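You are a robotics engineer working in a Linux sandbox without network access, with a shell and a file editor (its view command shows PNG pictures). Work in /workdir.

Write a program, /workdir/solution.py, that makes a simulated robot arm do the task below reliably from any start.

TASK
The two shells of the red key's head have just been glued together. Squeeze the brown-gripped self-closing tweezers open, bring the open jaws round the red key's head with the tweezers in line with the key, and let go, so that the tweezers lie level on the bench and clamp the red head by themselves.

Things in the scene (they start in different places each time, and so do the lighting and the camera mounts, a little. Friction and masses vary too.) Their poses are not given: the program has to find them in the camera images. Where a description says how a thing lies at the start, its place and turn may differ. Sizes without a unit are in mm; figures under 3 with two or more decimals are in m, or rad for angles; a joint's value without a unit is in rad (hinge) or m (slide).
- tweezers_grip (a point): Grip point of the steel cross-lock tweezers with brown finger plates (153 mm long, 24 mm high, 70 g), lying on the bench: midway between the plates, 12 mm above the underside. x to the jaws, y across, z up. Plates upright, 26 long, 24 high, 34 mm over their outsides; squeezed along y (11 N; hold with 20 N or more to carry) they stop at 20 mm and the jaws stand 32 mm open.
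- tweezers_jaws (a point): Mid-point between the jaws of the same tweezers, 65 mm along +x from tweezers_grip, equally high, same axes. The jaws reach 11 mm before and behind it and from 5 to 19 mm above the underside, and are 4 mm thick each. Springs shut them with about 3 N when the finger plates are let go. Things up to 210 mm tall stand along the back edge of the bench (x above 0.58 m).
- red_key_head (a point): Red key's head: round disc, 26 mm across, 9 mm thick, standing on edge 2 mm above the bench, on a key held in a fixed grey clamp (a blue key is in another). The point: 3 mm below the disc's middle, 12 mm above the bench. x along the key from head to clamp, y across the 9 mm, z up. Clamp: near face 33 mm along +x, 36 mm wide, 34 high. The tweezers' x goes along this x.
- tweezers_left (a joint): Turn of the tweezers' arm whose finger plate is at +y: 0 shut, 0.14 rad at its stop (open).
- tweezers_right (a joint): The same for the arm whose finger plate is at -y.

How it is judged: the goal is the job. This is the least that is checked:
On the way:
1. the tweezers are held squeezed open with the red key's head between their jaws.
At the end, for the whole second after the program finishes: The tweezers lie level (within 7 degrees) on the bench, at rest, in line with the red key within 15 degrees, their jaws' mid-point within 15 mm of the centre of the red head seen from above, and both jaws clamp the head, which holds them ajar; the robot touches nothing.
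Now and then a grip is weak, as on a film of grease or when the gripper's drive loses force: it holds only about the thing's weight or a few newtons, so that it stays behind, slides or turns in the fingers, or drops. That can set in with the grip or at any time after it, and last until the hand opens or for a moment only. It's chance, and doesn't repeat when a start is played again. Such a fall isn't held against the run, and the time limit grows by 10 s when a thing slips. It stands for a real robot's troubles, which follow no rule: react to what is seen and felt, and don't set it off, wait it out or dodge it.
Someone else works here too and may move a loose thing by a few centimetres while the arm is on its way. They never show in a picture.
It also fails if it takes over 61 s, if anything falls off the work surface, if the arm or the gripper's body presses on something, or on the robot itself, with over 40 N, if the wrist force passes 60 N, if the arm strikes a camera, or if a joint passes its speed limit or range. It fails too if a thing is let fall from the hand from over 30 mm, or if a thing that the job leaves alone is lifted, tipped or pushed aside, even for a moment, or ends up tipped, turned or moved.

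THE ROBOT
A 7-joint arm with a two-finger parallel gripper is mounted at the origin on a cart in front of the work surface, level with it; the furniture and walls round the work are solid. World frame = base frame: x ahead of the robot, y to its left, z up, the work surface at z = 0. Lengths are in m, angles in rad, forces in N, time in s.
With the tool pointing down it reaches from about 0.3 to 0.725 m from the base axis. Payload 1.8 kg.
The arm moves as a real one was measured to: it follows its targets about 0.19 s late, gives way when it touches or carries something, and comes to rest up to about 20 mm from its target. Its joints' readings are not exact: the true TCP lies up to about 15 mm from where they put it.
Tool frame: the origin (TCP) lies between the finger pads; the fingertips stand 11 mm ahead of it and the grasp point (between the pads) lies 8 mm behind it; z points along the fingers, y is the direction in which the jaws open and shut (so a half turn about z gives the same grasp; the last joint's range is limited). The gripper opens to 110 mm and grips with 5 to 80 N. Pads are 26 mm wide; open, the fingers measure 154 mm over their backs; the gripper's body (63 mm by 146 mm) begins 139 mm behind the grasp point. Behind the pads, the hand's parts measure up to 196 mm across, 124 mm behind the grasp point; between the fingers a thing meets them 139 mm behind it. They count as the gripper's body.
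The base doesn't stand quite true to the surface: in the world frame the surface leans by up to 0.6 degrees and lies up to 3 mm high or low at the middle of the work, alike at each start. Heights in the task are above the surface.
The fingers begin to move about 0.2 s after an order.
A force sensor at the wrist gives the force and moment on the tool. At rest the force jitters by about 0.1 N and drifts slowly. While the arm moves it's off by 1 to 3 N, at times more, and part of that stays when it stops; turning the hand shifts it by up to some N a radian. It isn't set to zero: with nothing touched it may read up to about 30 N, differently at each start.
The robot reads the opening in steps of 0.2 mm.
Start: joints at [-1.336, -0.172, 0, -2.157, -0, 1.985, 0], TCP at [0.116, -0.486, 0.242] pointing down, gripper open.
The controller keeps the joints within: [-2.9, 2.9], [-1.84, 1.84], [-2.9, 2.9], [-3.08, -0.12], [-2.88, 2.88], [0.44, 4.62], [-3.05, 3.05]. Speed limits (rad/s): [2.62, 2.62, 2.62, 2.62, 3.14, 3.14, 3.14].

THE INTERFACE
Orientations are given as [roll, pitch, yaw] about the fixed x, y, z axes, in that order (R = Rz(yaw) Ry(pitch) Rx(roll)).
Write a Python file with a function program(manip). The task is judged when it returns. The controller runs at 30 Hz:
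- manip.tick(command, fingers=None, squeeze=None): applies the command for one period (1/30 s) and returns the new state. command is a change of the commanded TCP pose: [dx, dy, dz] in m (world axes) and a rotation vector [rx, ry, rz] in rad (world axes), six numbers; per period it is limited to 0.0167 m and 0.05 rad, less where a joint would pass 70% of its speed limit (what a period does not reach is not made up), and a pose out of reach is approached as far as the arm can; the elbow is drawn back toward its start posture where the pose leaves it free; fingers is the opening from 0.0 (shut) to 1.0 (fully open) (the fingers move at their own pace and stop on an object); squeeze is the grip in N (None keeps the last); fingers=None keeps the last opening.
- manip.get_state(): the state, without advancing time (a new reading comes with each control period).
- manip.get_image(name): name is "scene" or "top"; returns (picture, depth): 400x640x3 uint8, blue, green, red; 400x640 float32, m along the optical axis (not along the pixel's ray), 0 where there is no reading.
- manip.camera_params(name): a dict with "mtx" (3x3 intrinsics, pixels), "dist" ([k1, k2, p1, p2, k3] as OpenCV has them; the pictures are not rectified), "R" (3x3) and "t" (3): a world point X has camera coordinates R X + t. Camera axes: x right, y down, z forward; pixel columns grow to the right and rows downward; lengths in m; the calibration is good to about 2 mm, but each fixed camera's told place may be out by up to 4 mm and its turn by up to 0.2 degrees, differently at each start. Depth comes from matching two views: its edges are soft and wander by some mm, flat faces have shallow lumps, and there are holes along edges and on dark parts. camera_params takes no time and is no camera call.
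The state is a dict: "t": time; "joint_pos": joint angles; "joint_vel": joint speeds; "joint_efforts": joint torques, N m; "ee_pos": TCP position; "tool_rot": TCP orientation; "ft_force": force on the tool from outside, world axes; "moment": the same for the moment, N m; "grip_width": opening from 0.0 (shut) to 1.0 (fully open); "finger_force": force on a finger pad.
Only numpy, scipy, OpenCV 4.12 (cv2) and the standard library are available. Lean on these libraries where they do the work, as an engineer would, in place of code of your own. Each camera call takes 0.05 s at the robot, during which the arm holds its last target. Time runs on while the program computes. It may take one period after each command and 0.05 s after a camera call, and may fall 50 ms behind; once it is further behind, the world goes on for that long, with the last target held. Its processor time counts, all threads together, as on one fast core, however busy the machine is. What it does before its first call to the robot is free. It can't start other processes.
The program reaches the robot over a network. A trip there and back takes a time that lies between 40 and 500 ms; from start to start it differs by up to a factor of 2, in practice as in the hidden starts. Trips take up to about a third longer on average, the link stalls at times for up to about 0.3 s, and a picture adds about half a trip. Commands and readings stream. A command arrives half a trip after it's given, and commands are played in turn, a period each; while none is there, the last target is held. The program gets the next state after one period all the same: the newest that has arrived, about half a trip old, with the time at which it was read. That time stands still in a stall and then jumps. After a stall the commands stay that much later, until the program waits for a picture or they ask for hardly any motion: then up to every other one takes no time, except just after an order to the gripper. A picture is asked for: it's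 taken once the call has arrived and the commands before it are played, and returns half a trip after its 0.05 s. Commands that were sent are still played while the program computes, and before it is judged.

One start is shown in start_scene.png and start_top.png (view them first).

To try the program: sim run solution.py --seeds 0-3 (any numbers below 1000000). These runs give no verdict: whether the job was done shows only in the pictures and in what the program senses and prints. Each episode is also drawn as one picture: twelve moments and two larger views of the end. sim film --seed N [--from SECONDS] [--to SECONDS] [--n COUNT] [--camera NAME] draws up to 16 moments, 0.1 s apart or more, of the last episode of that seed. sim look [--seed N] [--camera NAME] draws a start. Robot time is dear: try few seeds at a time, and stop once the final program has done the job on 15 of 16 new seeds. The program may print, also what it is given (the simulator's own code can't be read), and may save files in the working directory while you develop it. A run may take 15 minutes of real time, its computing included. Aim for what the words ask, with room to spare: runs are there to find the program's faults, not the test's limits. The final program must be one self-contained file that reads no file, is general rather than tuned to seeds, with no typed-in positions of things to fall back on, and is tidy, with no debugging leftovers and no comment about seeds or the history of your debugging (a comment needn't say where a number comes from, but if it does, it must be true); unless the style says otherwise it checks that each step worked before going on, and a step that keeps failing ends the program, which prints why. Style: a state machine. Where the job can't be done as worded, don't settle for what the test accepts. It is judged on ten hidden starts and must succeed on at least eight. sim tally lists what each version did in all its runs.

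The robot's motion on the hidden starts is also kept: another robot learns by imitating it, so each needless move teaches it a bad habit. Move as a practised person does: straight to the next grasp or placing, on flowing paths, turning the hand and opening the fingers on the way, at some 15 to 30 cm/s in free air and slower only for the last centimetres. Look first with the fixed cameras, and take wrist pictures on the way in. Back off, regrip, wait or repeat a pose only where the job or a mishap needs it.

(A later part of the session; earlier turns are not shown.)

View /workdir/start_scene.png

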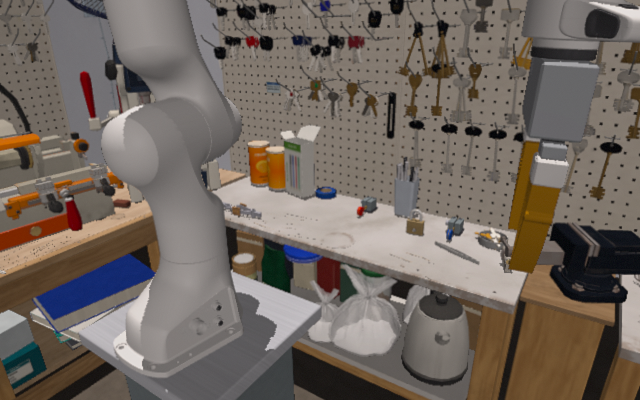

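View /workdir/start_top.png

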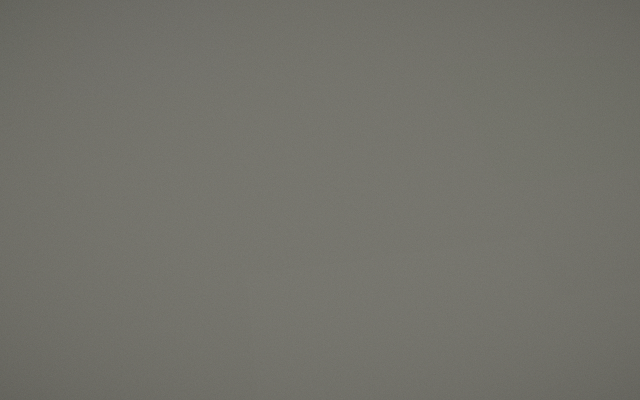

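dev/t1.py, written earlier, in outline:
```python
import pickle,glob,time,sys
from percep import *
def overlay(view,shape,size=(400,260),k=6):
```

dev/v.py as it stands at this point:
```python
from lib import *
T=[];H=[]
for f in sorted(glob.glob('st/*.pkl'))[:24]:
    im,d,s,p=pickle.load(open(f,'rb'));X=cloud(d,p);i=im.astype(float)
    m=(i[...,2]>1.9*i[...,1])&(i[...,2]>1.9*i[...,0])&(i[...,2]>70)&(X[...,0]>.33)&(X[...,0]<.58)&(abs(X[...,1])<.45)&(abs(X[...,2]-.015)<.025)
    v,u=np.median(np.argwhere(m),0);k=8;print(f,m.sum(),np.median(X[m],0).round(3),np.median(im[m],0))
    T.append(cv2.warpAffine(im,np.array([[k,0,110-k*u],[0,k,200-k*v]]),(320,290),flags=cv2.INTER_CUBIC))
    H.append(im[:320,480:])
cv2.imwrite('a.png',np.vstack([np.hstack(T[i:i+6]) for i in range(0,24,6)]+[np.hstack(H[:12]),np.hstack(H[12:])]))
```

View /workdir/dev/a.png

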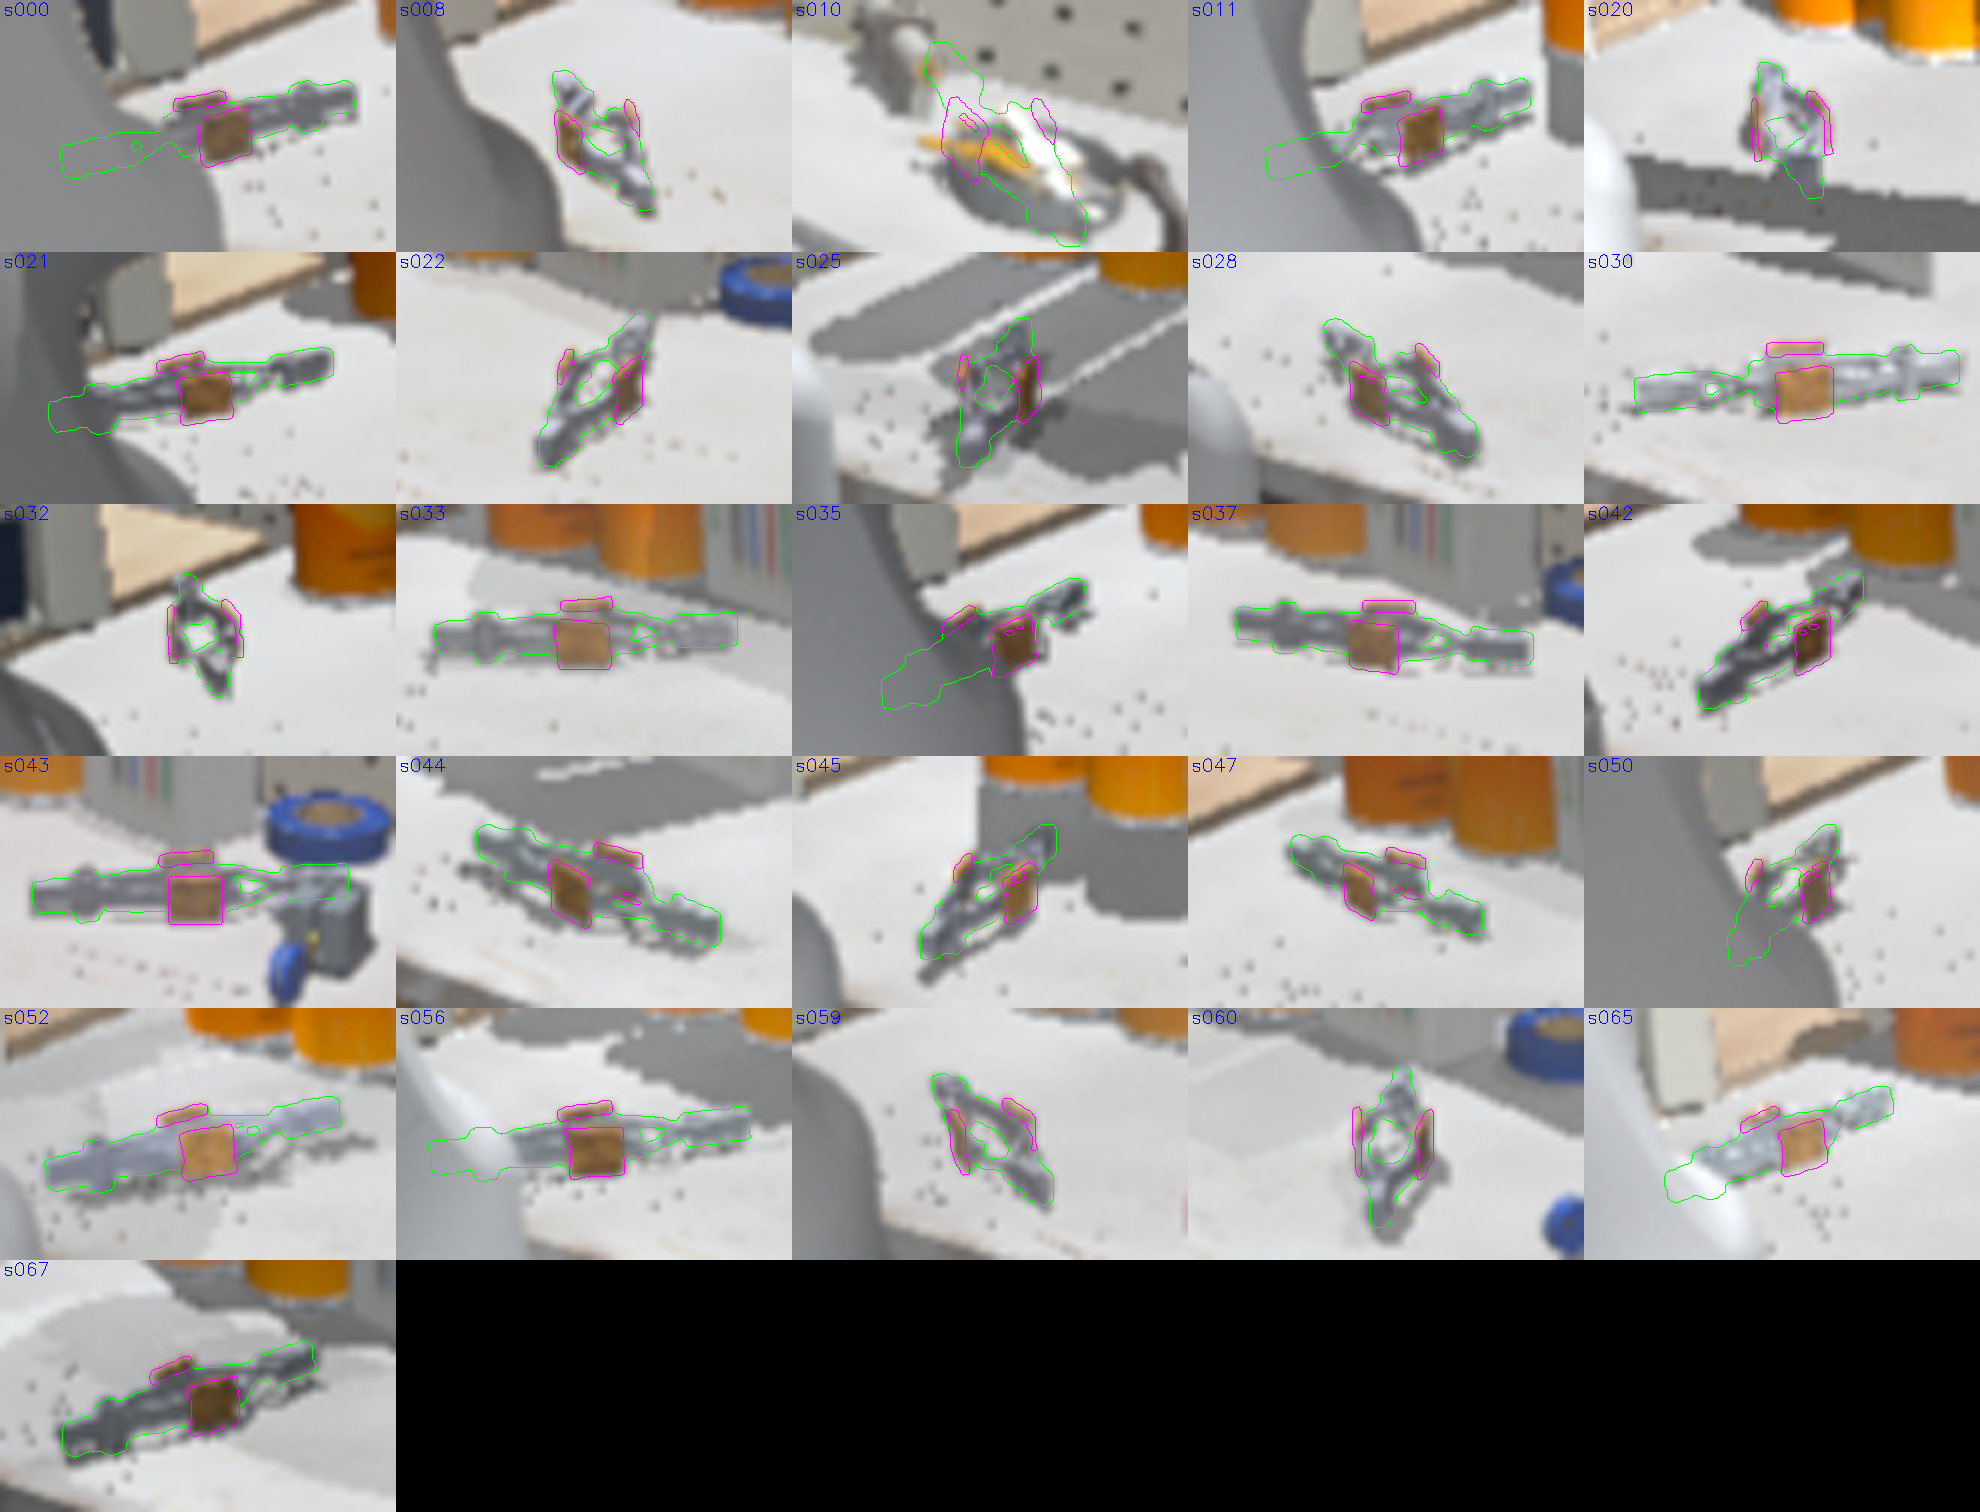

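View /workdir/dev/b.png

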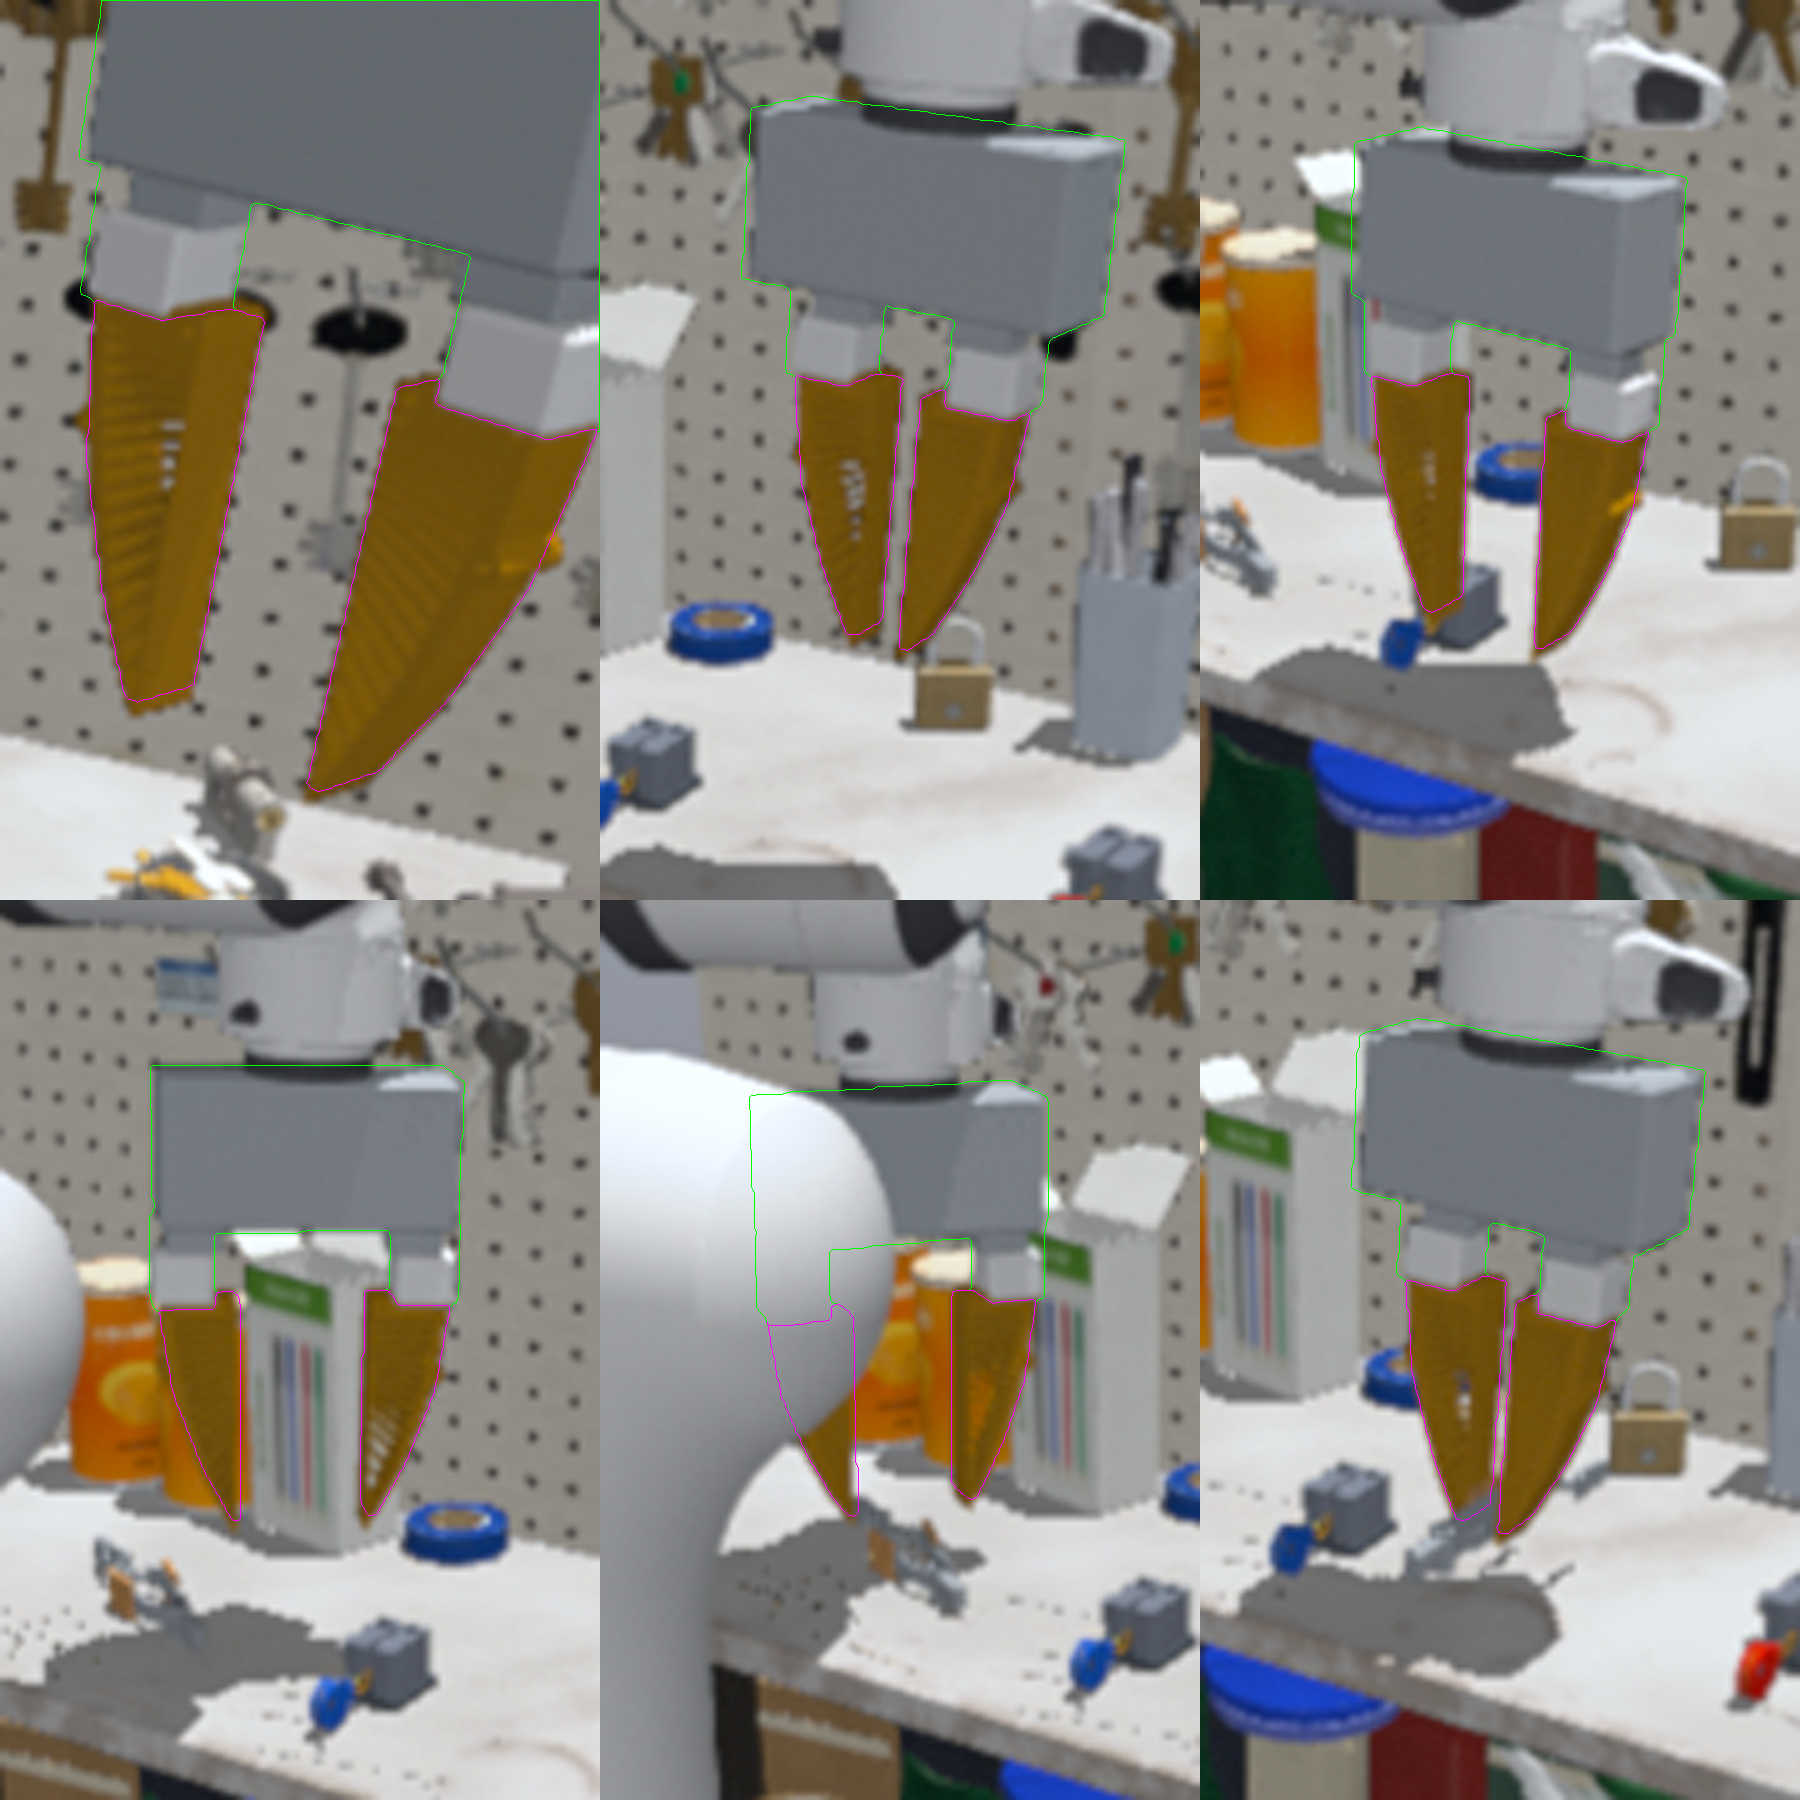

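```bash
cd /workdir/dev; cat > v.py <<'E'
from t1 import *
T=[]
for n in(10,32,35):
    im,d,s,p=pickle.load(open('st/s%03d.pkl'%n,'rb'));c=Camera(p);v=View(c,im,d);w=np.s_[175:220,205:255]
    hv=cv2.applyColorMap(np.clip((np.nan_to_num(v.height)+.005)/.04*255,0,255).astype('u1'),cv2.COLORMAP_TURBO);hv[np.isnan(v.height)]=0;hv[v.height>.12]=255
    b=np.clip((v.red-v.blue)*600,0,255).astype('u1');f=Relief(v).feet
    T.append(np.hstack([cv2.resize(a[w],None,fx=12,fy=12,interpolation=cv2.INTER_NEAREST) for a in(im,hv,np.dstack([b,b,np.maximum(b,f*np.uint8(90))]))]))
cv2.imwrite('a.png',np.vstack(T))
DH=[(0,.333,0),(0,0,-1),(0,.316,1),(.0825,0,1),(-.0825,.384,-1),(0,0,1),(.088,0,1)]
def jac(q,tcp):
    R,p=np.eye(3),np.zeros(3);J=[]
    for (a,d,t),x in zip(DH,q):
        p=p+a*R[:,0];R=R@turn([t*np.pi/2,0,0])@turn(x*UP);p=p+d*R[:,2];J.append(np.r_[np.cross(R[:,2],tcp-p),R[:,2]])
    arm=tcp-c.pos
    return np.c_[np.array(J).T,np.vstack([np.eye(3),np.zeros((3,3))]),np.vstack([np.cross(np.eye(3),arm).T,np.eye(3)])],R.T@(tcp-p)
H=pickle.load(open('he.pkl','rb'));c=Camera(pickle.load(open('e1.pkl','rb'))[2])
print(jac(H[3][1]['joint_pos'],H[3][1]['ee_pos'])[1])
for use in ([0],[0,12],range(len(H))):
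    P=np.diag(np.r_[[.012]*7,[.003]*3,[.002]*3]**2);x=np.zeros(13)
    for i in use:
        n,s,e,C=H[i];e=e-[0,0,.0045,0,0,0];J=jac(s['joint_pos'],s['ee_pos'])[0];K=P@J.T@np.linalg.inv(J@P@J.T+C+np.diag([.001]*3+[.005]*3)**2);x=x+K@(e-J@x);P=P-K@J@P
    print(use,(x*1e3).round(1))
    for n,s,e,C in H[::1]:
        J=jac(s['joint_pos'],s['ee_pos'])[0];print('  ',n,((e-[0,0,.0045,0,0,0]-J@x)*1e3).round(1),(np.diag(J@P@J.T)**.5*1e3).round(1)[:3])
E
python3 v.py
```

View /workdir/dev/a.png

```text
[ 0.    -0.     0.337]
[0] [  0.3   9.6  -0.9  -6.9  20.4 -11.   17.2   2.3  -0.    0.5   0.4  -0.4  -0.5]
   e1_0 [ 0.3  0.   0.1  3.1 -0.4 -3.4] [1.1 1.  1. ]
   e1_2 [-2.1 -0.4 -1.  -5.  14.5 -4.9] [1.3 1.1 1.1]
   e1_3 [0.  0.3 0.1 0.4 2.5 0.4] [1.2 1.1 1.1]
   e1_4 [  1.2  -0.1   0.3  -4.   -4.9 -13. ] [1.2 1.1 1.1]
   e1_5 [-0.3 -0.2  0.7 -5.6  1.2 -6.9] [1.2 1.2 1.1]
   e1_6 [  2.2   1.1   0.4  -1.5 -14.7  21.4] [3.  2.9 1.6]
   e1_7 [  4.9   1.1   0.5   1.8 -34.   31. ] [4.6 4.5 2. ]
   e1_8 [  2.8   5.9  -3.2   2.7 -25.7  23.2] [4.6 4.3 2.1]
   e1_10 [  3.4   3.5   0.5  11.8 -19.3  15.8] [3.4 2.8 1.6]
   e1_11 [  3.2   3.2   0.5   9.8 -17.2   7.9] [3.5 3.  1.6]
   e1_12 [  2.    2.1   0.8   4.9 -12.7  11. ] [3.5 3.  1.6]
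   e1_13 [  2.3   2.2   0.7   5.4 -14.4  10.8] [3.4 3.  1.6]
   e2_1 [  4.9   0.9   1.    0.8 -26.4   4.4] [3.8 4.  1.7]
   e2_2 [  4.1   3.4   0.1  18.2 -21.5  26.8] [4.3 4.3 2. ]
   e2_3 [  3.3   3.4   0.2  14.6 -24.9  15.7] [4.4 4.3 2.1]
   e2_4 [  2.7   2.7   2.1  10.4 -24.   20.7] [4.4 4.3 2.1]
   e2_5 [  3.4   4.6   1.4  24.9 -26.   28.4] [4.3 4.2 2. ]
   e2_6 [  3.7   3.    0.7  10.3 -23.7  31.3] [3.2 2.7 1.5]
   e2_7 [ -2.2  -3.3  -0.6 -21.3  15.7 -18.3] [2.  1.7 1.5]
   e2_9 [-0.1 -0.4 -0.   1.2  7.1  8.6] [1.9 1.7 1.3]
   e2_13 [-0.7 -1.3  0.8 -7.5  7.9 -4.1] [1.7 1.8 1.2]
   e2_14 [-0.8 -0.7  0.1 -0.3 12.2  3.4] [1.7 1.8 1.3]
[0, 12] [-0.1  8.5 -2.7 -7.1 17.8 -6.4 14.9  3.5  1.5 -0.7  1.3 -1.2 -0.5]
   e1_0 [ 0.2  0.2 -0.1  8.  -0.3 -4.6] [1.1 1.  0.9]
   e1_2 [-2.7  0.  -1.3  0.  16.  -6.2] [1.  0.9 0.8]
   e1_3 [-0.6  0.7 -0.1  5.3  4.2 -0.8] [1.  0.9 0.8]
   e1_4 [  0.5   0.3   0.1   0.9  -3.1 -14.2] [1.  0.9 0.8]
   e1_5 [-1.   0.2  0.5 -0.8  3.1 -8.1] [1.  0.9 0.9]
   e1_6 [-0.4  1.2 -0.3  1.3 -9.1 19.6] [1.1 1.  0.9]
   e1_7 [  1.   -0.3  -0.5  -0.2 -27.3  29.1] [1.4 1.4 1.2]
   e1_8 [ -1.2   4.4  -4.2   0.4 -19.2  21. ] [1.4 1.4 1.3]
   e1_10 [  0.    2.6  -0.1  11.8 -12.9  13.5] [1.2 1.1 1. ]
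   e1_11 [ -0.2   2.3  -0.1  10.  -10.8   5.5] [1.3 1.  1. ]
   e1_12 [-1.4  1.2  0.1  5.  -6.4  8.5] [1.3 1.  1. ]
   e1_13 [-1.   1.4 -0.   5.7 -8.1  8.4] [1.2 1.  0.9]
   e2_1 [  1.3   0.2   0.1   0.8 -19.7   2.5] [1.2 1.1 1. ]
   e2_2 [  0.3   2.2  -0.9  16.8 -14.8  24.7] [1.3 1.3 1.2]
   e2_3 [ -0.6   2.1  -0.8  13.  -18.2  13.4] [1.4 1.4 1.3]
   e2_4 [ -1.3   1.4   1.1   8.8 -17.4  18.3] [1.4 1.5 1.3]
   e2_5 [ -0.4   3.4   0.3  23.3 -19.4  26.2] [1.3 1.3 1.2]
   e2_6 [  0.5   2.5   0.1  11.2 -17.5  29.1] [1.1 1.  0.9]
   e2_7 [ -1.8  -3.9  -0.4 -17.3  14.1 -19.3] [1.4 1.2 1.3]
   e2_9 [ 0.4 -1.1  0.2  5.1  5.1  7.6] [1.4 1.2 1.1]
   e2_13 [ 0.1 -2.1  0.9 -3.9  4.9 -5.1] [1.3 1.3 1.1]
   e2_14 [-0.1 -1.6  0.1  3.3  9.1  2.3] [1.3 1.3 1.1]
range(0, 22) [ 3.9  4.4 -2.8 -8.2 16.1 -4.2 19.2  2.4  0.6 -1.6  2.9  0.6 -0.3]
   e1_0 [ 0.2  0.9  0.1 11.9 -2.4 -5.1] [0.4 0.3 0.4]
   e1_2 [-2.6  0.4 -0.9  3.9 14.7 -6.6] [0.3 0.3 0.3]
   e1_3 [-0.6  1.1  0.3  9.   3.5 -1.3] [0.4 0.3 0.3]
   e1_4 [  0.6   0.6   0.5   4.4  -3.7 -14.7] [0.4 0.3 0.3]
   e1_5 [-1.   0.6  0.9  2.7  2.7 -8.6] [0.4 0.3 0.3]
   e1_6 [ 0.3  0.7  0.2  3.7 -7.  18.9] [0.4 0.4 0.4]
   e1_7 [  2.8  -2.   -1.   -2.4 -23.6  28.1] [0.5 0.5 0.5]
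   e1_8 [  0.8   2.3  -4.9  -2.9 -15.9  19.9] [0.5 0.5 0.5]
   e1_10 [ 0.8  1.1  0.1 10.6 -9.5 12.3] [0.4 0.4 0.3]
   e1_11 [ 0.5  0.9  0.1  9.2 -7.4  4.2] [0.4 0.4 0.4]
   e1_12 [-0.7 -0.3  0.3  4.2 -3.   7.1] [0.5 0.3 0.4]
   e1_13 [-0.3  0.   0.2  4.9 -4.7  7.2] [0.4 0.4 0.3]
   e2_1 [  2.5  -1.1   0.1   0.7 -16.2   1.5] [0.4 0.4 0.3]
   e2_2 [  1.9   0.3  -1.3  14.8 -11.2  23.6] [0.4 0.5 0.4]
   e2_3 [  1.   -0.1  -1.3  10.6 -14.7  12.2] [0.4 0.5 0.5]
   e2_4 [  0.4  -0.8   0.5   6.1 -14.   17.1] [0.4 0.5 0.5]
   e2_5 [  1.3   1.3  -0.2  20.6 -16.   25.1] [0.4 0.4 0.5]
   e2_6 [  1.1   1.1   0.4  10.7 -14.3  27.9] [0.4 0.3 0.3]
   e2_7 [ -1.4  -2.4  -0.4 -13.9  11.  -19.8] [0.5 0.4 0.5]
   e2_9 [0.8 0.4 0.1 8.4 1.3 7.2] [0.4 0.4 0.4]
   e2_13 [ 0.7 -0.8  0.7 -1.4 -0.7 -5.3] [0.4 0.4 0.5]
   e2_14 [ 0.5 -0.3  0.   5.7  3.4  2.1] [0.4 0.4 0.5]
```

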